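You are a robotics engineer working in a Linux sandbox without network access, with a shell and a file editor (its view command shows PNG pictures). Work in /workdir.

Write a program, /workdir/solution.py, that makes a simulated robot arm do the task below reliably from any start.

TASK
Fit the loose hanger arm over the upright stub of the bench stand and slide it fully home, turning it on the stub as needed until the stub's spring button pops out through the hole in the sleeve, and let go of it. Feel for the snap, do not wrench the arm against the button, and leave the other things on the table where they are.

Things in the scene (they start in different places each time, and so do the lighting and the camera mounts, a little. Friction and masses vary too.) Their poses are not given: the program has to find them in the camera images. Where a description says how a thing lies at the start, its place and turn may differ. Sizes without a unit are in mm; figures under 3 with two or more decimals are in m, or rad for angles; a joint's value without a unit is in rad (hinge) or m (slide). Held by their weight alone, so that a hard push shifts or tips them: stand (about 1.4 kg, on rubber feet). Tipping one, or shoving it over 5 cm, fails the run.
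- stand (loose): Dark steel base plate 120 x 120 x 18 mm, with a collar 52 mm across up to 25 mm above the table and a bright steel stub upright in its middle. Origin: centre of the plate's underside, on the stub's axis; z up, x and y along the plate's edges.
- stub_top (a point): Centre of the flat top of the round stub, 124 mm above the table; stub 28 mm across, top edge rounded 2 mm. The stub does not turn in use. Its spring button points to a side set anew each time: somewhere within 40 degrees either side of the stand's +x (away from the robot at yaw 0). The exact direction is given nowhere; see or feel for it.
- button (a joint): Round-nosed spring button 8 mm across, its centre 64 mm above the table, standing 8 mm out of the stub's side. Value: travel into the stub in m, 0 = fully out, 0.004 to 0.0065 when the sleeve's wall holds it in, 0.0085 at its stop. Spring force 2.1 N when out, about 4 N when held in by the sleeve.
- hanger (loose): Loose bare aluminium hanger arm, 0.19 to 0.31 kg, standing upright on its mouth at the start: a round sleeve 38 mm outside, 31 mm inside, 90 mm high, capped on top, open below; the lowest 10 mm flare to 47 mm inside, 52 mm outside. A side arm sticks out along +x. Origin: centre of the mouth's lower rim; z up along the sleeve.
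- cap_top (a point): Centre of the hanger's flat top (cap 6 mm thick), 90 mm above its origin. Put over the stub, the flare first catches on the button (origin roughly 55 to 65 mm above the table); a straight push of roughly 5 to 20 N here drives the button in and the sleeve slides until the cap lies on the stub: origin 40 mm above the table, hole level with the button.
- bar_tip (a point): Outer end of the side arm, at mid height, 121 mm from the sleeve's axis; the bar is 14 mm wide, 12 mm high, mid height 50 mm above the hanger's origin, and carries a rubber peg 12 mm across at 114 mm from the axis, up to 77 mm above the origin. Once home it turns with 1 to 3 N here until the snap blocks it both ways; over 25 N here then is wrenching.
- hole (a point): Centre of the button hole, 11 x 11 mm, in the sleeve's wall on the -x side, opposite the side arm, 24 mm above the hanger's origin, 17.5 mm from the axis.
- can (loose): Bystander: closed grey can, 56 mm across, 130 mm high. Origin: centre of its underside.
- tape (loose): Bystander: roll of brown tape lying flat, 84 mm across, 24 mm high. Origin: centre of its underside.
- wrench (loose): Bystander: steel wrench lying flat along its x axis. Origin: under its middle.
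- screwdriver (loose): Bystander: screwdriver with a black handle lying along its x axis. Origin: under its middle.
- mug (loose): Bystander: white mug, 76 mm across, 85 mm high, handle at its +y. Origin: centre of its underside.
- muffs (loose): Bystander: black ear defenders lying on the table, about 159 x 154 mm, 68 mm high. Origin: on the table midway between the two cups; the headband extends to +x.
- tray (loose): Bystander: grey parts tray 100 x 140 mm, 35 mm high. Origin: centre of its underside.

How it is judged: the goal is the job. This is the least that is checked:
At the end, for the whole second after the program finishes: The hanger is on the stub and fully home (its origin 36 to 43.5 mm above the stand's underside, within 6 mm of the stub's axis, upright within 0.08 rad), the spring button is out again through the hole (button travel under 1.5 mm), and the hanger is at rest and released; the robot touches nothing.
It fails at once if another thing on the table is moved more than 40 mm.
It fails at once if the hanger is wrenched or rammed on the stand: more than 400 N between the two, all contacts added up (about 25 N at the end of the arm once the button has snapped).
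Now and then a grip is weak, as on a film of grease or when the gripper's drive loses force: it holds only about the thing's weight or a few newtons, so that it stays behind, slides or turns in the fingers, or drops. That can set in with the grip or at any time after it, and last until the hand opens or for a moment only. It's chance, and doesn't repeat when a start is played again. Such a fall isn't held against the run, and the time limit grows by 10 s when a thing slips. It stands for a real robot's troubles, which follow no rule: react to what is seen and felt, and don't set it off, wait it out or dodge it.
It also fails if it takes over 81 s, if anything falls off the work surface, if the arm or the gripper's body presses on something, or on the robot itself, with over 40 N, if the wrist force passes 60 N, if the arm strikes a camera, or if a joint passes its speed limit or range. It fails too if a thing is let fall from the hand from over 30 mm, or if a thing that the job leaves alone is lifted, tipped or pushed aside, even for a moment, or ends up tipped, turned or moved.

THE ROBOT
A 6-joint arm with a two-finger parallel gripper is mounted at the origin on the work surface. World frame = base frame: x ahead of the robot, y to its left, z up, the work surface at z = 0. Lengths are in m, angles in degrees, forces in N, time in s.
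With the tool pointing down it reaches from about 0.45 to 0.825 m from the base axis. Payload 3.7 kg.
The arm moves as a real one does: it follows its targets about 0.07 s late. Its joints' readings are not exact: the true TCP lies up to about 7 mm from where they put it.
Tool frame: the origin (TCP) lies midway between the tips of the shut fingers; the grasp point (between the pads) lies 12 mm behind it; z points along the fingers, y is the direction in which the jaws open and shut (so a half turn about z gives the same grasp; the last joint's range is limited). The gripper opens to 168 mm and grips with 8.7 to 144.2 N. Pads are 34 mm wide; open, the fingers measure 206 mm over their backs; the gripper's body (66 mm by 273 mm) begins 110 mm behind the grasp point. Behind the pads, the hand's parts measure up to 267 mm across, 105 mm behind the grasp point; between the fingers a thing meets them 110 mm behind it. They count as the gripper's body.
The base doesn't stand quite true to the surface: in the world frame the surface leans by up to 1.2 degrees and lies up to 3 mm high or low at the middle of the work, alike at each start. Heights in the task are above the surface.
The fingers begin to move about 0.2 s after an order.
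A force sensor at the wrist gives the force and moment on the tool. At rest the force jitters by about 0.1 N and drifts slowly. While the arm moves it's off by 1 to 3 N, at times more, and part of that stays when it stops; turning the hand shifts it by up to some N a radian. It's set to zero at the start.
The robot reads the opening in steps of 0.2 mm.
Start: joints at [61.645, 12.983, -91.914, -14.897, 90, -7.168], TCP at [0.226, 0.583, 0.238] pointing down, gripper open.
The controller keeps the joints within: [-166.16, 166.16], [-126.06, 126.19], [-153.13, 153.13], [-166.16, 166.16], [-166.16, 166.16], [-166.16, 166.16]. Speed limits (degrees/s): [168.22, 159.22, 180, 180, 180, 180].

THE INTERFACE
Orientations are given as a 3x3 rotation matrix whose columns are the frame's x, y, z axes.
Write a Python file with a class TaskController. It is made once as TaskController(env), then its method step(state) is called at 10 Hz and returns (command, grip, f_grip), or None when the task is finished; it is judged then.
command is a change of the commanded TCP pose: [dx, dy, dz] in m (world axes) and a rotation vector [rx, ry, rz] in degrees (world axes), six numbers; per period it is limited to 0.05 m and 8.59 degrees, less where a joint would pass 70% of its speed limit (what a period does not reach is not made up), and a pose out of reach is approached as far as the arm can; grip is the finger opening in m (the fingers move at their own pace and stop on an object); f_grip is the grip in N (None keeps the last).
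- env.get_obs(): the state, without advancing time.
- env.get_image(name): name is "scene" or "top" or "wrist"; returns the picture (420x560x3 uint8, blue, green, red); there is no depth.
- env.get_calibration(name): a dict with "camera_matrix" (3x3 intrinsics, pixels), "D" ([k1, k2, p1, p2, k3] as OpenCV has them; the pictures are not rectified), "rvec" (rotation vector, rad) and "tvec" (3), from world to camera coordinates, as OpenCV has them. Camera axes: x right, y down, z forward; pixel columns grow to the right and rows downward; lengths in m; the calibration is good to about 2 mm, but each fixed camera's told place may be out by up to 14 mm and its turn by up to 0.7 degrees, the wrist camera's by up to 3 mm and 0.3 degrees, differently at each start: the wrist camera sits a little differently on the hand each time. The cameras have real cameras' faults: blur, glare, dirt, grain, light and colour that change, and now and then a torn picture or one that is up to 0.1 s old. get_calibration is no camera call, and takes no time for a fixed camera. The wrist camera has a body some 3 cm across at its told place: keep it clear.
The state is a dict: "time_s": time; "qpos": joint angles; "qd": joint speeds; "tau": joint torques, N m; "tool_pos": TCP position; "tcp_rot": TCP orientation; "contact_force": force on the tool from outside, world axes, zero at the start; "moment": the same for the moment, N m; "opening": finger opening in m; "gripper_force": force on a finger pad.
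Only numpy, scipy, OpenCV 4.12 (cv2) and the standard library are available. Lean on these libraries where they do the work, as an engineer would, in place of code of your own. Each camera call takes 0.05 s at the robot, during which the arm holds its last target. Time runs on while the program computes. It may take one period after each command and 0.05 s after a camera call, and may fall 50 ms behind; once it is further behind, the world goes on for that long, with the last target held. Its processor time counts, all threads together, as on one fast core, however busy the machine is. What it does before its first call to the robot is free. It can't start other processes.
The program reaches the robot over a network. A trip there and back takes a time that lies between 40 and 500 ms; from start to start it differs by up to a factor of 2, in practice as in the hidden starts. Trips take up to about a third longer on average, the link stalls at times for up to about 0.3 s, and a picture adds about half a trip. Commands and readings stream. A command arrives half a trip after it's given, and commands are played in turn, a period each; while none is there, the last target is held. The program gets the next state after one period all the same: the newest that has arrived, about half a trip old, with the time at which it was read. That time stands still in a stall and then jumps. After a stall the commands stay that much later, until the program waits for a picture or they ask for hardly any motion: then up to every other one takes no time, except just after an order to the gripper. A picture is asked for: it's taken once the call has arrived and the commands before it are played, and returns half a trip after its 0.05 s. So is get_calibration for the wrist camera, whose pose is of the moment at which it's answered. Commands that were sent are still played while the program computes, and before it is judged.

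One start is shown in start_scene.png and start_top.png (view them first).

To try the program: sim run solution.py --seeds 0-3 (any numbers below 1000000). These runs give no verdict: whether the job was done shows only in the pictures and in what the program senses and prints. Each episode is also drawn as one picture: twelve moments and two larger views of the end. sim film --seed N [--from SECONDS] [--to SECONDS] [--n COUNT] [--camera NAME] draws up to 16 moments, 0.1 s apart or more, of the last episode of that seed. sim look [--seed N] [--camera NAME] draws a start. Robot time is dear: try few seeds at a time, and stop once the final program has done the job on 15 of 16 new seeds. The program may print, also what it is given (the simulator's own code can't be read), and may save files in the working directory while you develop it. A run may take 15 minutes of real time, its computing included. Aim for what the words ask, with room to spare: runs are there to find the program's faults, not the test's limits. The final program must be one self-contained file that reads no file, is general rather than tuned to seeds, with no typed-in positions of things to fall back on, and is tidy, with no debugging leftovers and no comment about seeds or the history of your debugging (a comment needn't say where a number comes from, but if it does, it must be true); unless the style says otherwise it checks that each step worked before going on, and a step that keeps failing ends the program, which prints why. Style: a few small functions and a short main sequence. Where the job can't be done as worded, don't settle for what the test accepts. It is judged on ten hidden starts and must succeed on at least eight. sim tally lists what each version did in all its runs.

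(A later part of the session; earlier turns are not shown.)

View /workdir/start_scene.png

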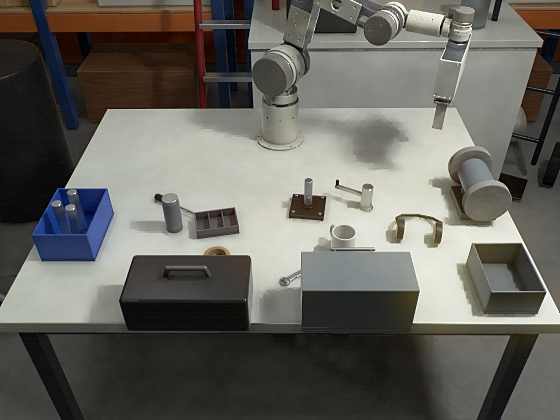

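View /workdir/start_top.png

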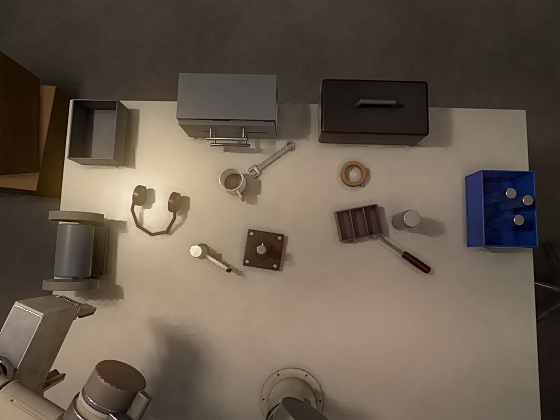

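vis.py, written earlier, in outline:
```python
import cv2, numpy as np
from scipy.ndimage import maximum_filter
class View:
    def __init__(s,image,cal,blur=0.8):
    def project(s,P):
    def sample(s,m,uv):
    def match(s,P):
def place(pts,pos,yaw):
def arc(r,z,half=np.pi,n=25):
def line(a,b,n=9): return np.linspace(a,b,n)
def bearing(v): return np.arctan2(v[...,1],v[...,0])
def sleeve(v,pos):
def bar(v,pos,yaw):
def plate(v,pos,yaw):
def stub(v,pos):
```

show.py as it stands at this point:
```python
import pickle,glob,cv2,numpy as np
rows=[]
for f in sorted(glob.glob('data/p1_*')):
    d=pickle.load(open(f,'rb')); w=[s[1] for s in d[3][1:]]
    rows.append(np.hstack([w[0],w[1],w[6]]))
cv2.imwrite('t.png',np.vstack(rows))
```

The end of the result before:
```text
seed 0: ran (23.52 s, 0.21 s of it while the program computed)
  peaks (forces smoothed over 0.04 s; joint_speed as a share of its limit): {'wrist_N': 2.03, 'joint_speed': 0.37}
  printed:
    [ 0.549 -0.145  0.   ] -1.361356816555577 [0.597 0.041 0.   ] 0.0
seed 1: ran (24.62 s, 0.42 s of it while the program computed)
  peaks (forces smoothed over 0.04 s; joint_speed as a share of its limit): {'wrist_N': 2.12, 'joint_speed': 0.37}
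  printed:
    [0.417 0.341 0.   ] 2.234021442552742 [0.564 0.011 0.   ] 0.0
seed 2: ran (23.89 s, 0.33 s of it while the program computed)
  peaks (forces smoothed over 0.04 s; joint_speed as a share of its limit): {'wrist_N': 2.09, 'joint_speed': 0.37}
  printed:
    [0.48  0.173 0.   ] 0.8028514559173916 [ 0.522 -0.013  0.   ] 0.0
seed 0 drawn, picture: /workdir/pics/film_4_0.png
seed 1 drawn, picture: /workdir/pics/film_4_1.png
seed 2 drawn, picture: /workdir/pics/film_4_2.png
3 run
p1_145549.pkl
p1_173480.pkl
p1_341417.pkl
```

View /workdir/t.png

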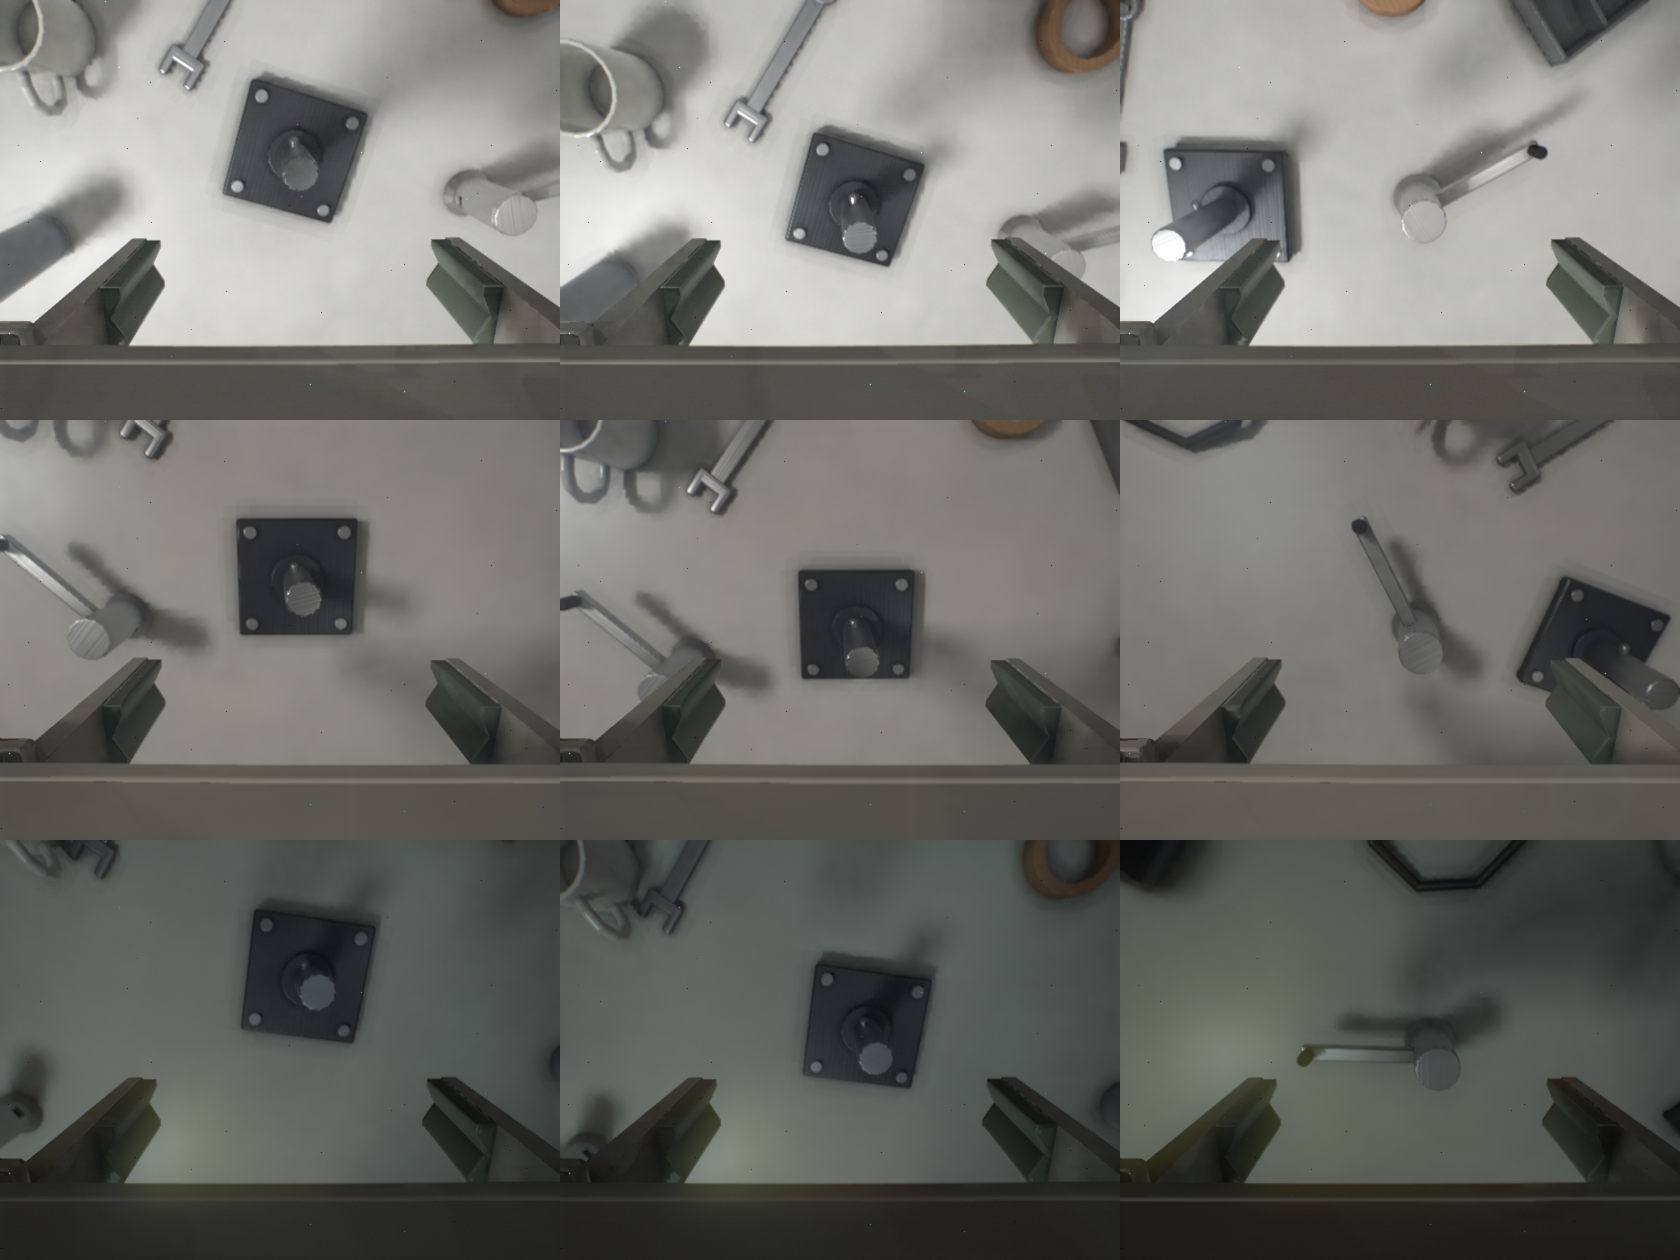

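```bash
cd /workdir; cat > show.py <<'E'
import pickle,glob,cv2,numpy as np
from vis import *
rows=[]
for f in sorted(glob.glob('data/p1_*')):
    d=pickle.load(open(f,'rb')); r=[]
    for k in (1,2,3,4,8):
        n,im,c,o,p,y=d[3][k]; v=View(im,c)
        u=v.project(d[2]+(0,0,.07)).astype(int) if k<8 else np.array([295,290])
        h=45 if k<8 else 90
        cr=im[u[1]-h:u[1]+h,u[0]-h:u[0]+h]
        r.append(cv2.resize(cv2.normalize(cr,None,0,255,cv2.NORM_MINMAX),(360,360),interpolation=cv2.INTER_CUBIC))
    rows.append(np.hstack(r))
    np.set_printoptions(precision=4,suppress=True)
    for n,im,c,o,p,y in d[3][1:]:
        v=View(im,c); R=o['tcp_rot']
        print('%.1f'%o['time_s'],(o['tool_pos']-p)*1000,R[:2,2],R.T@(v.eye-o['tool_pos']),o['contact_force'],o['moment'],o['qpos'].round(0))
    print(np.diff([l[0]['time_s'] for l in d[4]])[:40].round(2))
    print([ (round(l[0]['time_s'],1),round(l[0]['opening'],3)) for l in d[4][-21:]])
cv2.imwrite('t.png',np.vstack(rows))
E
python3 show.py
```

View /workdir/t.png

```text
4.3 [0.1663 0.5387 0.5459] [0. 0.] [ 0.0946 -0.008  -0.2196] [ 2.2851 -2.1746 -0.1023] [-0.0916 -0.0714 -0.0288] [  -4.    4. -113.  -27.   90.   -4.]
5.4 [0.6507 0.3407 2.1892] [ 0.0029 -0.0002] [ 0.0946 -0.008  -0.2196] [ 2.3952 -2.361  -0.0573] [-0.1051 -0.0562 -0.0326] [  -4.   12. -104.  -26.   90.   -4.]
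7.9 [0.2204 0.3927 0.5791] [0. 0.] [ 0.0946 -0.008  -0.2196] [-0.06    0.2168 -0.2281] [-0.0058  0.0227 -0.0045] [  -4.   12. -104.  -26.   90.  -78.]
11.9 [0.1413 0.398  0.4612] [-0.0002  0.    ] [ 0.0946 -0.008  -0.2196] [ 0.6955 -5.5864 -0.2257] [-0.2398 -0.0189 -0.0628] [  -4.   12. -104.  -26.   90.   71.]
13.7 [0.3541 0.9471 0.5718] [ 0.0001 -0.    ] [ 0.0946 -0.008  -0.2196] [-0.0685 -6.1036  0.0175] [-0.2491  0.0206 -0.0554] [ -23.    8. -111.  -29.   90.   61.]
17.6 [0.2121 0.394  0.5247] [0. 0.] [ 0.0946 -0.008  -0.2196] [ 0.641  -0.1943 -0.1225] [-0.0117  0.0003 -0.0105] [ -23.    8. -111.  -29.   90.  -77.]
19.9 [0.2118 0.3934 0.5244] [0. 0.] [ 0.0946 -0.008  -0.2196] [ 2.6798 -3.0456  0.1097] [-0.1406 -0.0692 -0.035 ] [ -23.    8. -111.  -29.   90.   -8.]
22.2 [0.2116 0.3951 0.5229] [0. 0.] [ 0.0946 -0.008  -0.2196] [ 2.6446 -3.0527  0.0427] [-0.1305 -0.1021 -0.0386] [ -23.    8. -111.  -29.   90.   -8.]
[0.45 0.1  0.1  0.1  0.1  0.1  0.1  0.1  0.1  0.1  0.1  0.1  0.1  0.1
 0.1  0.1  0.1  0.1  0.1  0.1  0.1  0.1  0.1  0.1  0.1  0.1  0.1  0.1
 0.1  0.1  0.1  0.1  0.1  0.1  0.1  0.1  0.1  0.37 0.1  0.1 ]
[(19.6, 0.168), (20.0, 0.168), (20.1, 0.168), (20.2, 0.167), (20.3, 0.156), (20.4, 0.141), (20.5, 0.125), (20.6, 0.11), (20.7, 0.094), (20.8, 0.079), (20.9, 0.063), (21.0, 0.047), (21.1, 0.032), (21.2, 0.016), (21.3, 0.003), (21.4, 0.0), (21.5, 0.0), (21.6, 0.0), (21.7, 0.0), (21.8, 0.0), (21.9, 0.0)]
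4.5 [0.1733 0.5414 0.5363] [0. 0.] [ 0.0946 -0.008  -0.2196] [-0.5515 -0.6334  0.3077] [-0.0278  0.0049 -0.0064] [ -11.  -10. -126.  -27.   90.  -11.]
5.6 [0.7736 0.2094 2.4028] [ 0.0036 -0.0006] [ 0.0946 -0.008  -0.2196] [-1.099  -0.5185  0.1826] [-0.0225  0.0124 -0.0017] [ -10.   -1. -118.  -27.   90.  -10.]
8.1 [0.2296 0.4093 0.5559] [ 0.0001 -0.    ] [ 0.0946 -0.008  -0.2196] [ 0.1185 -0.2479  0.1064] [-0.0121  0.0225  0.0142] [ -10.   -0. -118.  -27.   90.  -84.]
12.2 [0.2129 0.4114 0.51  ] [0. 0.] [ 0.0946 -0.008  -0.2196] [-1.1128 -0.0535  0.1076] [-0.0348  0.0145 -0.0049] [ -10.   -0. -118.  -27.   90.   65.]
14.0 [ 0.3672 -0.1114  0.5793] [0.0001 0.    ] [ 0.0946 -0.008  -0.2196] [-0.9447 -0.2685 -0.1152] [-0.0141  0.0013  0.0031] [  11.   -2. -121.  -29.   90.   60.]
17.9 [0.1967 0.4017 0.4776] [-0.0001 -0.    ] [ 0.0946 -0.008  -0.2196] [ 0.1532 -0.0604 -0.3013] [-0.0065  0.0261 -0.0009] [  11.   -2. -121.  -29.   90.  -78.]
20.3 [0.1966 0.4014 0.4765] [-0.0001 -0.    ] [ 0.0946 -0.008  -0.2196] [-0.4152 -0.4458 -0.3647] [-0.0217  0.0049 -0.0081] [  11.   -2. -121.  -29.   90.   -9.]
22.5 [0.2705 0.4152 0.5582] [0. 0.] [ 0.0946 -0.008  -0.2196] [-0.424  -0.7667 -0.2228] [-0.0057  0.0052 -0.0091] [  11.   -2. -121.  -29.   90.   -9.]
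[0.55 0.11 0.1  0.1  0.1  0.1  0.1  0.1  0.1  0.1  0.1  0.1  0.1  0.1
 0.1  0.09 0.11 0.1  0.1  0.09 0.11 0.1  0.1  0.1  0.1  0.1  0.1  0.1
 0.1  0.09 0.11 0.1  0.1  0.1  0.1  0.1  0.1  0.09 0.39 0.1 ]
[(20.0, 0.168), (20.4, 0.168), (20.5, 0.168), (20.6, 0.168), (20.7, 0.157), (20.8, 0.142), (20.9, 0.127), (21.0, 0.111), (21.1, 0.096), (21.2, 0.08), (21.3, 0.066), (21.4, 0.049), (21.5, 0.033), (21.6, 0.017), (21.7, 0.004), (21.8, 0.0), (21.9, 0.0), (22.0, 0.0), (22.1, 0.0), (22.2, 0.0), (22.3, 0.0)]
4.6 [0.1746 0.5382 0.5452] [0. 0.] [ 0.0946 -0.008  -0.2196] [-2.3898  0.1842 -0.3755] [-0.0187  0.0273 -0.0168] [  -7.   -2. -119.  -27.   90.   -7.]
5.7 [0.6206 0.2957 1.9327] [ 0.0026 -0.0003] [ 0.0946 -0.008  -0.2197] [-2.7194 -0.1197  0.1145] [-0.0123  0.0307 -0.0148] [  -7.    6. -110.  -27.   90.   -7.]
8.1 [0.2274 0.3906 0.5232] [-0.  0.] [ 0.0946 -0.008  -0.2196] [0.476  0.1103 0.322 ] [-0.0083  0.0039 -0.0122] [  -7.    7. -110.  -27.   90.  -81.]
12.2 [0.1898 0.3963 0.4959] [-0.0001  0.    ] [ 0.0946 -0.008  -0.2196] [-3.3291  2.2544 -0.3246] [-0.0287  0.027  -0.0535] [  -7.    7. -110.  -27.   90.   68.]
14.8 [0.307  0.2578 0.5448] [0. 0.] [ 0.0946 -0.008  -0.2196] [-3.105   0.6712  0.052 ] [-0.013   0.0308 -0.0282] [  31.    3. -116.  -29.   90.   60.]
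18.7 [0.3269 0.2721 0.5715] [0.0001 0.    ] [ 0.0946 -0.008  -0.2196] [1.1024 0.9992 0.2237] [-0.0001 -0.0002 -0.0141] [  31.    3. -116.  -29.   90.  -77.]
21.0 [0.2233 0.401  0.5737] [0.0001 0.0001] [ 0.0946 -0.008  -0.2196] [-1.017  -0.8173  0.4512] [-0.0274  0.0099  0.0038] [  31.    3. -116.  -29.   90.   -8.]
23.3 [0.2604 0.424  0.5568] [0. 0.] [ 0.0946 -0.008  -0.2196] [-0.9728 -0.547   0.4438] [-0.0124  0.0146 -0.0094] [  31.    3. -116.  -29.   90.   -8.]
[0.65 0.09 0.11 0.09 0.11 0.1  0.1  0.1  0.1  0.09 0.11 0.1  0.1  0.1
 0.1  0.1  0.09 0.11 0.1  0.09 0.11 0.1  0.1  0.09 0.11 0.1  0.1  0.09
 0.1  0.11 0.1  0.09 0.11 0.1  0.09 0.11 0.09 0.11 0.34 0.11]
[(20.8, 0.168), (21.1, 0.168), (21.2, 0.168), (21.3, 0.167), (21.4, 0.156), (21.5, 0.14), (21.6, 0.125), (21.7, 0.108), (21.8, 0.093), (21.9, 0.077), (22.0, 0.062), (22.1, 0.046), (22.2, 0.032), (22.3, 0.015), (22.4, 0.002), (22.5, 0.0), (22.6, 0.0), (22.7, 0.0), (22.8, 0.0), (22.9, 0.0), (23.0, 0.0)]
```

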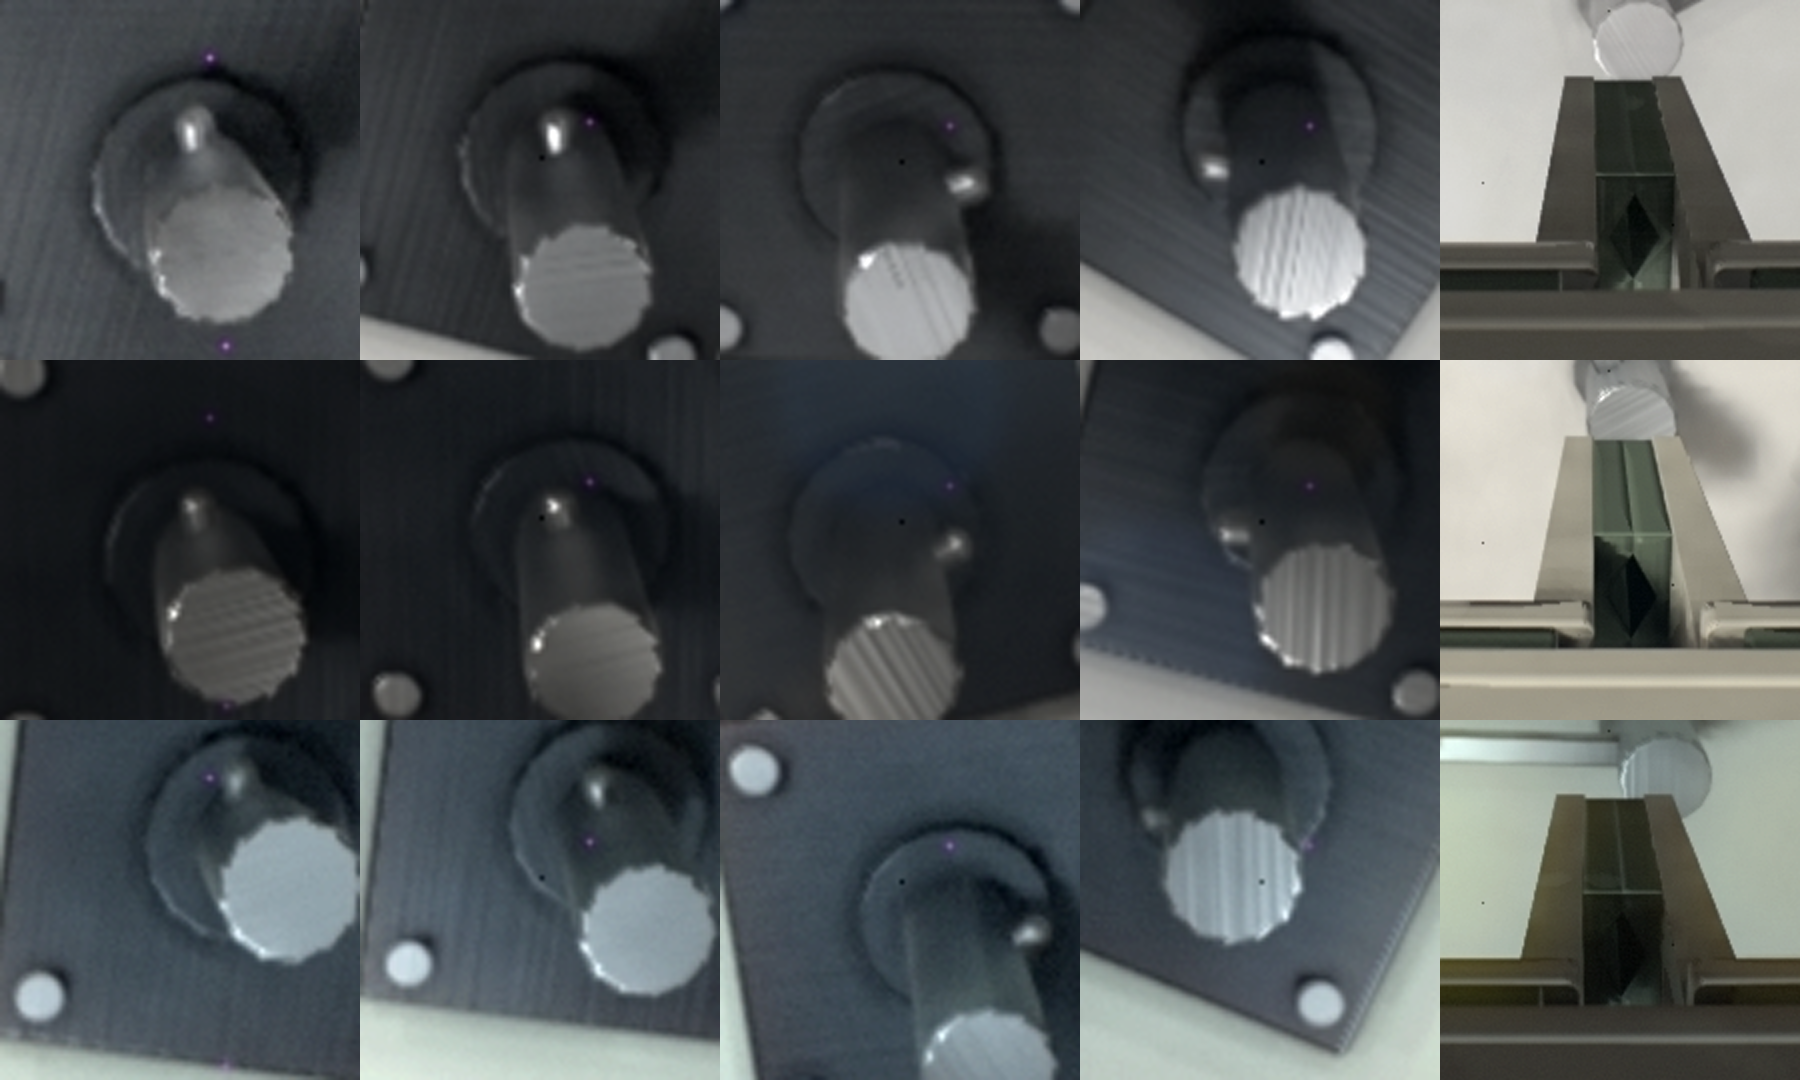

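```bash
cd /workdir; cat > t2.py <<'E'
import pickle,glob,time
from vis import *
from scipy.optimize import minimize
np.set_printoptions(precision=1,suppress=True)
def grid(c,r,step):
    a=np.arange(-r,r+step/2,step); X,Y=np.meshgrid(a,a); return c+np.c_[X.ravel(),Y.ravel(),0*X.ravel()]
def polish(f,x,step):
    r=minimize(lambda p:-f(p),x,method='Nelder-Mead',options=dict(initial_simplex=np.vstack([x,x+np.diag(step)]),xatol=1e-4,fatol=1e-3)); return r.x,-r.fun
def stand(v,p,y): return (plate(v,p,y)+v.match(place(arc(.0133,.124),p,y)))/2
for f in sorted(glob.glob('data/p1_*')):
    h,hy,st,shots,log=pickle.load(open(f,'rb')); print(f,h*1000,np.degrees(hy),st*1000)
    for k in range(1,8):
        t=time.process_time()
        n,im,c,o,p,y=shots[k]; v=View(im,c,1.2)
        if k<5:
            G=grid(st,.04,.002); G=G[np.argsort(-stub(v,G))[:40]]; Y=np.radians(np.arange(-45,45,2.)); S=stand(v,G[:,None],Y[None]); i,j=np.unravel_index(S.argmax(),S.shape)
            x,s=polish(lambda p:stand(v,p[:3],p[3]),np.r_[G[i],Y[j]],[.001,.001,.004,.02])
        else:
            G=grid(h,.04,.0015); G=G[np.argsort(-sleeve(v,G))[:40]]; Y=np.radians(np.arange(-180,180,1.)); S=sleeve(v,G)[:,None]+bar(v,G[:,None],Y[None]); i,j=np.unravel_index(S.argmax(),S.shape)
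            x,s=polish(lambda p:sleeve(v,p[None,:3])[0]+bar(v,p[None,:3],p[3:])[0],np.r_[G[i],Y[j]],[.001,.001,.004,.02])
        print(k,x[:3]*1000,'%.1f s=%.2f t=%.2f'%(np.degrees(x[3]),s,time.process_time()-t))
E
OMP_NUM_THREADS=1 python3 t2.py
```

```text
data/p1_145549.pkl [ 549. -145.    0.] -78.0 [597.  41.   0.]
1 [591.1  34.9   4.1] -14.8 s=0.89 t=0.06
2 [591.4  34.9   1.6] -17.7 s=0.95 t=0.06
3 [594.2  33.8   0.4] -17.6 s=0.96 t=0.06
4 [592.   38.9   1. ] -16.8 s=0.97 t=0.05
5 [ 547.  -152.3    2.6] -77.3 s=1.55 t=0.08
6 [ 546.1 -155.8   -1.3] -73.6 s=1.64 t=0.10
7 [ 544.6 -154.3    1.6] -76.4 s=1.48 t=0.10
data/p1_173480.pkl [480. 173.   0.] 46.0 [522. -13.   0.]
1 [512.1 -20.8   0.2] -0.7 s=0.95 t=0.06
2 [512.1 -21.2   0.3] 2.0 s=0.93 t=0.06
3 [515.1 -21.4   1.3] -0.3 s=0.94 t=0.06
4 [513.5 -17.    1.5] -0.9 s=0.94 t=0.06
5 [472.4 165.7   3.2] 47.7 s=1.33 t=0.12
6 [478.8 162.    3.3] 44.7 s=1.35 t=0.09
7 [475.2 163.8  10.2] 46.9 s=1.47 t=0.10
data/p1_341417.pkl [417. 341.   0.] 128.0 [564.  11.   0.]
1 [573.7  -6.7  -0.8] -7.7 s=0.95 t=0.06
2 [573.8  -7.    1.5] -8.6 s=0.97 t=0.06
3 [574.2  -9.2   1.6] -8.7 s=0.93 t=0.05
4 [576.7  -6.2   1.8] -8.0 s=0.95 t=0.05
5 [426.7 324.1  -0.1] 128.2 s=1.37 t=0.09
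6 [430.1 316.5   0.1] 129.1 s=1.29 t=0.09
7 [426.2 318.4   4.3] 128.4 s=1.16 t=0.09
```

```bash
cd /workdir; cat > vis.py <<'E'
import cv2, numpy as np
from scipy.ndimage import maximum_filter
from scipy.optimize import minimize
class View:
    def __init__(s,image,cal,blur=0.8,win=5):
        s.K=np.array(cal['camera_matrix'],float)
        s.R=cv2.Rodrigues(np.array(cal['rvec'],float))[0]
        s.eye=-s.R.T@np.ravel(cal['tvec'])
        s.image=cv2.undistort(image,s.K,np.array(cal['D'],float))
        s.grey=cv2.GaussianBlur(s.image.mean(2,dtype=np.float32),(0,0),blur)
        gx,gy=(cv2.Scharr(s.grey,-1,*d) for d in ((1,0),(0,1)))
        p=gx*gx+gy*gy
        w=1/(maximum_filter(p,win)+4*np.median(p)+100)
        s.edges=np.dstack([(gy*gy-gx*gx)*w,-2*gx*gy*w])
    def project(s,P):
        q=((P-s.eye)@(s.K@s.R).T).astype(np.float32)
        return q[...,:2]/q[...,2:]
    def sample(s,m,uv):
        return cv2.remap(m,uv.reshape(-1,uv.shape[-2],2),None,cv2.INTER_LINEAR).reshape(uv.shape[:-1]+m.shape[2:])
    def shade(s,P): return np.log(s.sample(s.grey,s.project(P))+10)
    def match(s,P):
        uv=s.project(P); d=np.diff(uv,axis=-2); mid=uv[...,1:,:]-d/2
        e=s.sample(s.edges,mid); x,y=d[...,0],d[...,1]
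        return ((e[...,0]*(x*x-y*y)+e[...,1]*2*x*y)/(x*x+y*y+1e-9)).mean(-1)
def place(pts,pos,yaw):
    c,s=np.cos(yaw)[...,None],np.sin(yaw)[...,None]
    x,y,z=np.transpose(pts)
    return pos[...,None,:]+np.stack(np.broadcast_arrays(c*x-s*y,s*x+c*y,z),-1)
def arc(r,z,half=np.pi,n=25,x=0):
    a=np.linspace(-half,half,n); return np.c_[x+r*np.cos(a),r*np.sin(a),np.full(n,z)]
def line(a,b,n=9): return np.linspace(a,b,n)
def bearing(v): return np.arctan2(v[...,1],v[...,0])
def sleeve(v,pos):
    f=bearing(v.eye-pos)
    return (2*v.match(place(arc(.019,.09),pos,f))+v.match(place(arc(.026,.001,1.6,13),pos,f))
       +.5*sum(v.match(place(line((0,y,.015),(0,y,.08),5),pos,f)) for y in(-.019,.019)))/4
def bar(v,pos,yaw):
    e=sum(v.match(place(line((.03,y,.054),(.105,y,.054)),pos,yaw)) for y in(-.007,.007))/2
    peg=v.shade(place([(.114,0,.073)],pos,yaw))[...,0]
    top=np.median(v.shade(place(line((.03,0,.056),(.095,0,.056),5),pos,yaw)),axis=-1)
    return (e+np.clip((top-peg)/.6,-1,1))/2
def plate(v,pos,yaw):
    return sum(v.match(place(line((.06,-.055,.018),(.06,.055,.018),17),pos,yaw+k*np.pi/2)) for k in range(4))/4
def stub(v,pos):
    return v.match(place(arc(.0133,.124),pos,np.zeros(pos.shape[:-1])))
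def peaks(score,step,n):
    X,Y=np.meshgrid(np.arange(.3,.86,step),np.arange(-.55,.55,step),indexing='ij')
    pos=np.dstack([X,Y,0*X]); S=np.array([score(r) for r in pos])
    ok=(S==maximum_filter(S,3))&(np.hypot(X,Y)>.42)&(np.hypot(X,Y)<.85)
    return pos[ok][np.argsort(-S[ok])[:n]]
E
export OMP_NUM_THREADS=1; python3 t2.py; sed -i 's/cal,0.6)/cal,0.5,3)/' t1.py; python3 t1.py
```

```text
data/p1_145549.pkl [ 549. -145.    0.] -78.0 [597.  41.   0.]
1 [591.9  36.    1.5] -16.4 s=0.64 t=0.10
2 [591.6  35.    1.8] -15.9 s=0.72 t=0.08
3 [594.6  34.7   2.2] -16.2 s=0.66 t=0.09
4 [592.4  38.3   2. ] -16.3 s=0.74 t=0.07
5 [ 546.4 -151.1   -3.1] -76.9 s=1.23 t=0.13
6 [ 546.4 -155.9    1.5] -73.5 s=1.33 t=0.14
7 [ 544.8 -154.4    1.4] -76.1 s=1.27 t=0.13
data/p1_173480.pkl [480. 173.   0.] 46.0 [522. -13.   0.]
1 [511.9 -21.   -2.4] 0.1 s=0.79 t=0.08
2 [512.3 -21.4  -0.2] 0.3 s=0.73 t=0.07
3 [515.9 -21.8   0.4] 0.2 s=0.65 t=0.08
4 [512.4 -16.9  -2. ] 0.2 s=0.80 t=0.08
5 [471.8 165.8   0.6] 48.0 s=1.26 t=0.13
6 [477.9 161.7   1.8] 47.1 s=1.26 t=0.14
7 [473.1 161.8   2.1] 45.9 s=1.36 t=0.13
data/p1_341417.pkl [417. 341.   0.] 128.0 [564.  11.   0.]
1 [574.1  -6.6   0.4] -7.8 s=0.76 t=0.07
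2 [574.1  -6.9   1.7] -7.8 s=0.78 t=0.09
3 [574.1 -10.8   0.4] -8.5 s=0.61 t=0.07
4 [576.7  -6.6   1.4] -7.8 s=0.72 t=0.08
5 [424.2 324.2  -8.9] 128.4 s=1.22 t=0.16
6 [429.2 315.4  -1.5] 127.6 s=1.22 t=0.15
7 [428.4 321.8  10.5] 126.7 s=1.28 t=0.22
0 [ 0.549 -0.148] 284 1.22 1.00 [0.597 0.044] -17 0.78 0.42 0.73
1 [0.426 0.35 ] 130 1.00 0.87 [0.573 0.014] -9 0.75 0.37 0.57
2 [0.486 0.146] 48 1.14 0.88 [ 0.528 -0.04 ] -1 0.87 0.45 0.60
3 [ 0.642 -0.265] 174 1.17 0.88 [ 0.681 -0.127] 3 0.92 0.54 0.55
4 [ 0.564 -0.184] 254 1.21 0.93 [ 0.558 -0.019] -13 0.91 0.48 0.57
5 [0.519 0.362] 132 1.17 0.93 [ 0.579 -0.073] -5 0.95 0.32 0.55
6 [0.387 0.374] 50 1.14 0.85 [0.465 0.038] -5 0.83 0.44 0.55
7 [0.501 0.422] 318 1.20 0.92 [0.612 0.029] -9 0.77 0.51 0.53
8 [ 0.486 -0.373] 196 1.00 0.94 [0.591 0.068] 7 0.82 0.50 0.53
9 [ 0.486 -0.28 ] 32 1.07 0.92 [0.639 0.05 ] -17 0.86 0.31 0.55
10 [ 0.471 -0.355] 0 1.28 0.89 [ 0.597 -0.028] -9 0.85 0.49 0.54
11 [ 0.633 -0.322] 110 1.07 0.86 [ 0.48 -0.1 ] -17 0.76 0.45 0.54
12 [ 0.468 -0.259] 84 1.13 0.96 [ 0.675 -0.007] 11 0.80 0.44 0.53
13 [ 0.453 -0.301] 88 1.05 0.87 [ 0.69  -0.016] -1 0.86 0.42 0.54
14 [0.474 0.302] 64 1.17 0.85 [0.654 0.086] 11 0.76 0.51 0.53
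15 [ 0.525 -0.382] 32 1.17 0.90 [0.51  0.092] -13 0.79 0.43 0.53
16 [0.45  0.263] 134 1.10 0.84 [0.498 0.083] -5 0.83 0.37 0.52
17 [0.444 0.32 ] 66 1.28 0.97 [ 0.51  -0.052] 11 0.80 0.46 0.52
18 [0.492 0.302] 70 1.23 0.89 [ 0.537 -0.04 ] -13 0.77 0.51 0.52
19 [0.468 0.278] 158 1.17 0.87 [0.477 0.137] -13 0.89 0.50 0.57
20 [0.531 0.374] 140 1.14 0.94 [0.483 0.116] -1 0.71 0.56 0.51
21 [ 0.519 -0.256] 276 1.15 0.91 [0.582 0.056] -17 0.72 0.49 0.53
22 [0.408 0.392] 280 0.93 0.88 [0.717 0.062] 7 0.77 0.54 0.53
23 [0.45  0.194] 54 1.23 0.94 [ 0.564 -0.031] -13 0.86 0.48 0.51
24 [ 0.531 -0.211] 342 1.12 0.89 [0.678 0.068] -1 0.90 0.36 0.51
25 [0.597 0.329] 250 1.09 0.86 [0.609 0.002] 3 0.80 0.45 0.52
26 [0.585 0.395] 282 1.04 0.89 [ 0.654 -0.007] 7 0.91 0.49 0.53
27 [0.507 0.113] 122 1.23 0.91 [0.663 0.062] -5 0.83 0.31 0.62
28 [0.408 0.371] 62 1.09 0.91 [0.684 0.005] -13 0.84 0.47 0.52
29 [ 0.525 -0.271] 250 1.28 0.94 [ 0.636 -0.085] -5 0.81 0.53 0.52
30 [ 0.519 -0.301] 76 1.12 0.88 [ 0.687 -0.055] 3 0.89 0.58 0.53
31 [0.48  0.161] 298 1.11 0.84 [ 0.666 -0.049] -13 0.75 0.37 0.54
32 [ 0.468 -0.205] 274 1.26 0.83 [0.537 0.104] -5 0.72 0.53 0.53
33 [ 0.462 -0.289] 318 1.16 0.89 [ 0.66  -0.109] -9 0.72 0.51 0.58
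34 [ 0.513 -0.157] 256 1.18 0.90 [0.6   0.029] -1 0.82 0.39 0.60
35 [0.534 0.266] 354 1.31 0.91 [0.609 0.017] 15 0.80 0.42 0.51
36 [0.513 0.239] 240 1.09 0.92 [ 0.63 -0.04] -5 0.63 0.36 0.52
37 [ 0.48  -0.334] 64 1.13 1.02 [0.525 0.026] 7 0.76 0.32 0.51
38 [0.633 0.209] 212 0.90 0.86 [ 0.486 -0.079] 3 0.84 0.43 0.52
39 [0.555 0.143] 50 1.18 0.93 [ 0.666 -0.007] -13 0.69 0.39 0.53
```

```bash
cd /workdir; cat > t3.py <<'E'
import pickle,cv2,numpy as np
from vis import *
h,hy,st,shots,log=pickle.load(open('data/p1_145549.pkl','rb'))
top=View(shots[0][1],shots[0][2])
sc=View(cv2.imread('looks/scene_0.png'),{'camera_matrix':[[539.5833,0,279.5],[0,539.5833,209.5],[0,0,1]],'D':np.zeros(5),'rvec':[1.65,1.7136,-0.7927],'tvec':np.array([0.0044,-0.2845,2.269])})
def tri(a,b):
    P=[v.K@np.c_[v.R,-v.R@v.eye] for v in(top,sc)]
    X=cv2.triangulatePoints(*P,np.array(a,float),np.array(b,float)); return (X[:3]/X[3]).ravel().round(3)
print('grey box top near corner',tri((269,117),(302,255)))
print('black box',tri((315,130),(250,256)))
print('bin',tri((472,168),(96,229)),tri((473,243),(109,186)))
print('spool flange top',tri((62,215),(490,184)),tri((55,286),(473,148)))
print('handle',tri((222,142),(352,251)))
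E
python3 t3.py
```

```text
grey box top near corner [0.867 0.069 0.173]
black box [ 0.84  -0.074  0.136]
bin [ 0.727 -0.547  0.117] [ 0.502 -0.562  0.108]
spool flange top [0.572 0.649 0.221] [0.379 0.645 0.232]
handle [0.803 0.215 0.134]
```

```bash
cd /workdir; cat > solution.py <<'E'
"""Fit the hanger over the stand's stub, push it home and turn it until the button snaps.

Things are found by matching their outlines to the edges in the pictures, roughly in the top
camera and then closely in the wrist camera. Seating and the snap are felt at the wrist.
Lengths are in m and angles in rad. Motions are generators that yield one command a period.
"""
import cv2
import numpy as np
from scipy.ndimage import maximum_filter
from scipy.optimize import minimize

PERIOD = 0.1
UP = np.array([0.0, 0.0, 1.0])

STUB_TOP, BUTTON_HEIGHT = 0.124, 0.064      # above the stand's origin
CAP_TOP, SLEEVE_WIDTH = 0.090, 0.038
HOME = 0.040                                # hanger's origin above the stand's when seated

LOOK_HEIGHT = 0.17                          # of the TCP
CARRY_HEIGHT = 0.148                        # of the hanger's origin
YAW_RANGE = np.radians(158)                 # usable travel of the last joint, either way
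WIDE, NARROW = 0.11, 0.07                   # finger openings for looking and for approaching
GRIP = 30.0                                 # N
PUSH = 24.0                                 # N, the most the hanger is pushed down with
BLOCKED = 0.55                              # N m, above the friction of a freely turning hanger
TRIES = 4


class Retry(Exception):
    """A step did not work; let go, look again and start over."""


class Stop(Exception):
    """The job cannot go on."""


# ---------------------------------------------------------------- geometry

def bearing(v):
    return np.arctan2(v[..., 1], v[..., 0])


def heading(yaw):
    return np.array([np.cos(yaw), np.sin(yaw), 0.0])


def wrap(angle):
    return (angle + np.pi) % (2 * np.pi) - np.pi


def reachable_yaw(yaw, pos):
    """The hand's yaw nearest to `yaw` that the last joint allows with the TCP at `pos`."""
    middle = bearing(pos) - np.radians(8)
    return middle + np.clip(wrap(yaw - middle), -YAW_RANGE, YAW_RANGE)


def place(points, pos, yaw):
    """Points of a model in the world, for any array of poses."""
    c, s = np.cos(yaw)[..., None], np.sin(yaw)[..., None]
    x, y, z = np.transpose(points)
    return pos[..., None, :] + np.stack(np.broadcast_arrays(c * x - s * y, s * x + c * y, z), -1)


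def arc(radius, z, half_angle=np.pi, n=25):
    a = np.linspace(-half_angle, half_angle, n)
    return np.c_[radius * np.cos(a), radius * np.sin(a), np.full(n, z)]


def grid(centre, half_x, half_y, step):
    x, y = np.mgrid[-half_x:half_x:step, -half_y:half_y:step]
    return centre + np.dstack([x, y, 0 * x])


# ---------------------------------------------------------------- seeing

class View:
    """A rectified picture, its camera's pose and a map of its edges, whatever their contrast."""

    def __init__(self, image, calibration, camera_to_world, blur, window):
        self.matrix = np.array(calibration["camera_matrix"], float)
        self.rot, self.eye = camera_to_world[:3, :3].T, camera_to_world[:3, 3]
        image = cv2.undistort(image, self.matrix, np.array(calibration["D"], float))
        self.grey = cv2.GaussianBlur(image.mean(2, dtype=np.float32), (0, 0), blur)
        gx, gy = cv2.Scharr(self.grey, -1, 1, 0), cv2.Scharr(self.grey, -1, 0, 1)
        power = gx * gx + gy * gy
        scale = maximum_filter(power, window) + 4 * np.median(power) + 100
        self.edges = np.dstack([(gy * gy - gx * gx) / scale, -2 * gx * gy / scale])

    def project(self, points):
        q = ((points - self.eye) @ (self.matrix @ self.rot).T).astype(np.float32)
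        return q[..., :2] / q[..., 2:]

    @staticmethod
    def sample(picture, pixels):
        flat = pixels.reshape(-1, pixels.shape[-2], 2)
        values = cv2.remap(picture, flat, None, cv2.INTER_LINEAR)
        return values.reshape(pixels.shape[:-1] + picture.shape[2:])

    def shade(self, points, pos, yaw):
        """Log brightness at a model's points."""
        return np.log(self.sample(self.grey, self.project(place(points, pos, yaw))) + 10)

    def match(self, curve, pos, yaw):
        """How well edges run along a model's curve: 1 at best, about 0 by chance."""
        pixels = self.project(place(curve, pos, yaw))
        along = np.diff(pixels, axis=-2)
        edge = self.sample(self.edges, pixels[..., :-1, :] + along / 2)
        x, y = along[..., 0], along[..., 1]
        agreement = edge[..., 0] * (x * x - y * y) + edge[..., 1] * 2 * x * y
        return (agreement / (x * x + y * y + 1e-9)).mean(-1)


def camera_pose(calibration):
    pose = np.eye(4)
    pose[:3, :3] = cv2.Rodrigues(np.array(calibration["rvec"], float))[0]
    pose[:3, 3] = np.ravel(calibration["tvec"])
    return np.linalg.inv(pose)


def cap_score(view, pos):
    return view.match(arc(0.019, CAP_TOP), pos, bearing(view.eye - pos))


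def sleeve_score(view, pos):
    facing = bearing(view.eye - pos)
    rim = view.match(arc(0.026, 0.001, 1.6, 13), pos, facing)
    sides = [view.match(np.linspace((0, y, 0.015), (0, y, 0.08), 5), pos, facing)
             for y in (-0.019, 0.019)]
    return (2 * cap_score(view, pos) + rim + sum(sides) / 2) / 4


def bar_score(view, pos, yaw):
    """The side arm: two long edges, and a peg that is darker than the bar."""
    sides = [view.match(np.linspace((0.03, y, 0.054), (0.105, y, 0.054), 9), pos, yaw)
             for y in (-0.007, 0.007)]
    bar = np.median(view.shade(np.linspace((0.03, 0, 0.056), (0.095, 0, 0.056), 5), pos, yaw), -1)
    peg = view.shade([(0.114, 0, 0.073)], pos, yaw)[..., 0]
    return (sum(sides) / 2 + np.clip((bar - peg) / 0.6, -1, 1)) / 2


def stub_score(view, pos):
    return view.match(arc(0.0133, STUB_TOP), pos, bearing(view.eye - pos)) / 2


def plate_score(view, pos, yaw):
    edge = np.linspace((0.06, -0.055, 0.018), (0.06, 0.055, 0.018), 17)
    return sum(view.match(edge, pos, yaw + k * np.pi / 2) for k in range(4)) / 4


# A model is the score of its round part, the score of the rest, and the yaws to try.
HANGER = sleeve_score, bar_score, np.radians(np.arange(-180, 180, 1.5))
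STAND = stub_score, plate_score, np.radians(np.arange(-45, 45, 1.5))


def search(view, model, places):
    """Likely poses of a model on a grid of places: (score, position, yaw), the best first."""
    round_score, rest_score, yaws = model
    first = np.array([round_score(view, row) for row in places])
    peaks = first == maximum_filter(first, 3)
    best = np.argsort(-first[peaks])[:100]
    pos = places[peaks][best]
    total = first[peaks][best, None] + rest_score(view, pos[:, None], yaws[None])
    return [(total[i].max(), pos[i], yaws[total[i].argmax()]) for i in np.argsort(-total.max(1))]


def polish(score, start, steps):
    simplex = np.vstack([start, start + np.diag(steps)])
    result = minimize(lambda p: -score(p), start, method="Nelder-Mead",
                      options={"initial_simplex": simplex, "xatol": 1e-4, "fatol": 1e-3})
    return -result.fun, result.x


def fit(view, model, near, free_height):
    """The model's best pose around `near`: (score, position, yaw)."""
    round_score, rest_score, _ = model
    _, pos, yaw = search(view, model, grid(near, 0.045, 0.045, 0.0012))[0]

    def score(p):
        return round_score(view, p[:3]) + rest_score(view, p[:3], p[3])

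    best, p = polish(score, np.r_[pos, yaw], [0.001, 0.001, 0.004 * free_height, 0.02])
    return best, p[:3], p[3]


def button_yaw(view, stand, stand_yaw):
    """The direction in which a spot at the button's height is brighter than its neighbours."""
    yaws = stand_yaw + np.radians(np.arange(-46, 47))
    spot = np.linspace((0.015, 0, BUTTON_HEIGHT + 0.002), (0.02, 0, BUTTON_HEIGHT + 0.002), 6)
    left, middle, right = (view.shade(spot + (0, y, 0), stand, yaws).mean(-1)
                           for y in (-0.006, 0, 0.006))
    return yaws[np.argmax(middle - np.maximum(left, right))]


# ---------------------------------------------------------------- moving

class Arm:
    """The commanded pose of the downward-pointing hand, its senses and its basic motions."""

    def __init__(self, env):
        self.env = env
        self.state = env.get_obs()
        self.pos = np.array(self.state["tool_pos"])
        self.yaw = bearing(self.tool()[:3, 0])
        self.opening = WIDE
        self.calibration = {name: env.get_calibration(name) for name in ("top", "wrist")}
        self.mount = np.linalg.inv(self.tool()) @ camera_pose(self.calibration["wrist"])

    def tool(self):
        pose = np.eye(4)
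        pose[:3, :3], pose[:3, 3] = self.state["tcp_rot"], self.state["tool_pos"]
        return pose

    def wrench(self):
        return np.r_[self.state["contact_force"], self.state["moment"]]

    def top_view(self):
        calibration = self.calibration["top"]
        return View(self.env.get_image("top"), calibration, camera_pose(calibration), 0.5, 3)

    def wrist_view(self):
        image = self.env.get_image("wrist")
        self.state = self.env.get_obs()
        return View(image, self.calibration["wrist"], self.tool() @ self.mount, 1.1, 5)

    def nudge(self, shift=(0, 0, 0), turn=0.0):
        self.pos = self.pos + shift
        self.yaw += turn
        return np.r_[shift, 0, 0, np.degrees(turn)], self.opening, GRIP

    def move(self, pos, yaw, speed=0.3, settle=True):
        shift, turn = pos - self.pos, yaw - self.yaw
        cruise = max(np.linalg.norm(shift) / speed, abs(turn) / 1.35) / PERIOD
        shares = np.convolve(np.ones(int(cruise) + 1), [1, 2, 2, 1])
        for share in shares / shares.sum():
            yield self.nudge(share * shift, share * turn)
        if settle:
            yield from self.settle()

    def settle(self):
        """Wait until the arm rests at its target."""
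        resting = 0
        for _ in range(30):
            yield self.nudge()
            there = np.linalg.norm(self.state["tool_pos"] - self.pos) < 0.003
            resting = resting + 1 if there and np.abs(self.state["qd"]).max() < 0.6 else 0
            if resting == 2:
                return
        raise Stop("the arm does not reach its target")

    def rest_wrench(self):
        readings = []
        for _ in range(3):
            yield self.nudge()
            readings.append(self.wrench())
        return np.mean(readings, 0)

    def set_fingers(self, opening):
        """Order an opening and wait until the fingers reach it or press on something."""
        self.opening = opening
        for _ in range(25):
            yield self.nudge()
            pressing = opening == 0 and self.state["gripper_force"] > 0.7 * GRIP
            if pressing or abs(self.state["opening"] - opening) < 0.003:
                return


# ---------------------------------------------------------------- the steps

def survey(arm, model):
    """Distinct places on the reachable table where the top camera may see the model."""
    places = grid(np.array([0.58, 0, 0]), 0.26, 0.52, 0.003)
    found = []
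    for _, pos, yaw in search(arm.top_view(), model, places):
        if 0.42 < np.linalg.norm(pos) < 0.83 and all(np.linalg.norm(pos - p) > 0.04 for p, _ in found):
            found.append((pos, yaw))
    return found[:3]


def measure_stand(arm, near, yaw):
    """The stand's position and its button's direction, or None if it is not seen there."""
    yield from arm.move(near + LOOK_HEIGHT * UP - 0.02 * heading(yaw), yaw)
    for _ in range(2):
        view = arm.wrist_view()
        score, pos, stand_yaw = fit(view, STAND, near, free_height=True)
        print("stand", score, pos, stand_yaw) #DEV
        if score > 0.7:
            return pos, button_yaw(view, pos, stand_yaw)
    return None


def find_stand(arm, guesses):
    """Look once to find the button, then again with the hand turned as it will be for fitting."""
    for near, yaw in guesses:
        seen = yield from measure_stand(arm, near, yaw)
        seen = seen and (yield from measure_stand(arm, *seen))
        if seen:
            return seen
    raise Stop("the stand was not found")


def find_hanger(arm, guesses):
    """The pose of the upright hanger, seen with the hand turned as it will be for gripping."""
    for near, yaw in guesses:
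        yield from arm.move(near + LOOK_HEIGHT * UP + 0.04 * heading(yaw),
                            reachable_yaw(yaw + np.pi, near))
        for _ in range(2):
            score, pos, yaw = fit(arm.wrist_view(), HANGER, near, free_height=False)
            print("hanger", score, pos, yaw) #DEV
            if score > 0.95:
                return pos, yaw
    raise Stop("the hanger was not found standing upright")


def grasp(arm, pos, bar_yaw):
    """Grip the sleeve with its hole facing the camera as nearly as the last joint allows.

    Returns the TCP's height above the hanger's origin and the hole's yaw from the hand's.
    """
    yaw = reachable_yaw(bar_yaw + np.pi, pos)
    skew = wrap(bar_yaw + np.pi - yaw)
    height = 0.048 if abs(skew) < 0.05 else 0.062      # a skewed bar does not fit between the pads
    arm.opening = NARROW
    yield from arm.move(pos + (CAP_TOP + 0.025) * UP, yaw)
    rest = yield from arm.rest_wrench()
    while arm.pos[2] > pos[2] + height + 1e-6:
        yield arm.nudge(-min(0.006, arm.pos[2] - pos[2] - height) * UP)
        if arm.wrench()[2] - rest[2] > 8:
            raise Retry("the fingers touched something on the way down")
    yield from arm.set_fingers(0)
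    print("opening", arm.state["opening"], arm.state["gripper_force"]) #DEV
    check_held(arm)
    return height, skew


def check_held(arm):
    if not 0.02 < arm.state["opening"] < SLEEVE_WIDTH + 0.003:
        raise Retry("the sleeve is not between the fingers")


def lift(arm, height):
    """Raise the hanger a little, feel its weight, and only then take it up."""
    yield from arm.move(arm.pos + 0.012 * UP, arm.yaw, 0.06)
    yield from arm.move(np.r_[arm.pos[:2], CARRY_HEIGHT + height], arm.yaw, settle=False)


def measure_in_hand(arm, height):
    """Where the held hanger's origin is seen, from the TCP."""
    view = arm.wrist_view()
    tcp = arm.state["tool_pos"]
    places = np.concatenate([grid(tcp - (height + dz) * UP, 0.007, 0.007, 0.0007)
                             for dz in np.arange(-0.008, 0.03, 0.003)]).reshape(-1, 3)
    start = places[np.argmax(cap_score(view, places))]
    score, pos = polish(lambda p: cap_score(view, p), start, [0.0005, 0.0005, 0.002])
    print("in hand", score, pos - tcp) #DEV
    if score < 0.3:
        raise Retry("the hanger is not seen in the hand")
    return pos - tcp


def give_way(force):
    """The sideways step that eases a sideways force."""
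    size = np.linalg.norm(force[:2])
    return np.r_[force[:2], 0] / max(size, 1e-6) * np.clip(0.00006 * (size - 2), 0, 0.0005)


def push_home(arm, home):
    """Slide down over the stub and the button until the cap rests on the stub; `home` is the TCP's z."""
    rest = yield from arm.rest_wrench()
    for _ in range(150):
        load = arm.wrench() - rest
        left = arm.state["tool_pos"][2] - home
        if left < 0.008 and load[2] > 12 or left < -0.008:
            return rest
        speed = 0.025 if 0.03 < left < 0.072 or left > 0.09 else 0.012 if left > 0.008 else 0.006
        ease = np.clip(1 - load[2] / PUSH, -0.3, 1)
        yield arm.nudge(give_way(load) - ease * speed * PERIOD * UP)
    raise Retry("the hanger does not slide home")


def turn_until_blocked(arm, rest, goal):
    """Turn towards the yaw `goal`; returns the yaw at which that is blocked, or None."""
    way = np.sign(goal - arm.yaw)
    while way * (goal - arm.yaw) > 0:
        load = arm.wrench() - rest
        if -way * load[5] > BLOCKED:
            return bearing(arm.tool()[:3, 0])
        press = np.clip(0.00002 * (load[2] - 5), -0.0002, 0.0004)
        yield arm.nudge(give_way(load) + press * UP, way * np.radians(8) * PERIOD)
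    return None


def feel_snap(arm, rest):
    start = arm.yaw
    for goal in np.radians([20, -30]):
        stop = yield from turn_until_blocked(arm, rest, start + goal)
        print("stop", stop, start) #DEV
        if stop is not None:
            other = yield from turn_until_blocked(arm, rest, stop - np.sign(goal) * np.radians(25))
            print("other", other) #DEV
            if other is not None:
                yield from arm.move(arm.pos, (stop + other) / 2)
                return
    raise Retry("no snap was felt")


def let_go(arm):
    yield from arm.set_fingers(NARROW)
    yield from arm.move(np.r_[arm.pos[:2], LOOK_HEIGHT + 0.02], arm.yaw, 0.2)


def run(arm):
    stand, button = yield from find_stand(arm, survey(arm, STAND))
    print("button", button) #DEV
    hanger, bar_yaw = yield from find_hanger(arm, arm.guesses)
    height, skew = yield from grasp(arm, hanger, bar_yaw)
    yield from lift(arm, height)
    yield from arm.move(stand + (CARRY_HEIGHT + height) * UP, button - skew)
    offset = measure_in_hand(arm, height)
    yield from arm.move(stand + (STUB_TOP + 0.008) * UP - offset, arm.yaw)
    rest = yield from push_home(arm, stand[2] + HOME - offset[2])
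    yield from feel_snap(arm, rest)
    yield from let_go(arm)
    arm.wrist_view()


class TaskController:
    def __init__(self, env):
        self.arm = Arm(env)
        self.arm.guesses = survey(self.arm, HANGER)
        self.script = run(self.arm)

    def step(self, state):
        self.arm.state = state
        try:
            return next(self.script, None)
        except (Stop, Retry) as reason:
            print("Stopped:", reason)
            return None
E
cat > devtail.py <<'E'

import pickle as _pk, time as _tm
np.set_printoptions(precision=4, suppress=True)
class _Env:
    def __init__(s, env): s.e=env; s.shots=[]
    def get_obs(s): return s.e.get_obs()
    def get_calibration(s,n): return s.e.get_calibration(n)
    def get_image(s,n):
        im=s.e.get_image(n); s.shots.append((n,im,s.e.get_obs())); return im
_TC=TaskController
class TaskController(_TC):
    def __init__(s, env):
        s.denv=_Env(env); s.log=[]; s.name='%d'%(_tm.time()*1000%1e9); print('log',s.name)
        super().__init__(s.denv)
    def step(s, st):
        out=super().step(st)
        g=s.script; names=[]
        while g is not None and hasattr(g,'gi_code'): names.append(g.gi_code.co_name); g=g.gi_yieldfrom
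        s.log.append((st,s.arm.pos.copy(),s.arm.yaw,'/'.join(names[1:])))
        if out is None or len(s.log)%100==0:
            _pk.dump((s.log,s.denv.shots if out is None else [],s.arm.calibration,s.arm.mount),open('data/%s.pkl'%s.name,'wb'))
        return out
E
cat > dev.sh <<'E'
cat solution.py devtail.py > dev.py; sim run dev.py --seeds $1
E
cat > lg.py <<'E'
import pickle,sys,numpy as np
np.set_printoptions(precision=2,suppress=True,linewidth=200,formatter={'float':'{:7.2f}'.format})
log=pickle.load(open('data/%s.pkl'%sys.argv[1],'rb'))[0]
a,b=map(float,sys.argv[2:4]); k=int(sys.argv[4]) if len(sys.argv)>4 else 1
for st,p,y,n in log[::k]:
    if a<=st['time_s']<=b:
        R=st['tcp_rot']; print('%5.1f'%st['time_s'],st['tool_pos']*1000,'cz %.1f yaw %.1f %.1f'%(p[2]*1000,np.degrees(np.arctan2(R[1,0],R[0,0])),np.degrees(y)),st['contact_force'],st['moment'],'%.1f %.0f'%(st['opening']*1000,st['gripper_force']),n)
E
sh dev.sh 0
```

```text
seed 0: ran (33.65 s, 0.68 s of it while the program computed)
  peaks (forces smoothed over 0.04 s; joint_speed as a share of its limit): {'wrist_N': 18.28, 'joint_speed': 0.53}
  printed:
    log 215122809
    stand 1.0989136695861816 [ 0.5913  0.0367 -0.0005] -0.28272270150044837
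    stand 0.9696268439292908 [0.5921 0.0357 0.0019] -0.28557645396235815
    button 0.16820915155616756
    hanger 1.3191639184951782 [ 0.5466 -0.1558  0.    ] -1.3167501682225986
    opening 0.037787999999999995 29.998238005209714
    in hand 0.49197903275489807 [-0.0045 -0.0032 -0.0568]
    stop 0.4518567019111891 0.1682091515561668
    other None
    stop None 0.1682091515561668
    Stopped: no snap was felt
seed 0 drawn, picture: /workdir/pics/film_5_0.png
1 run
```

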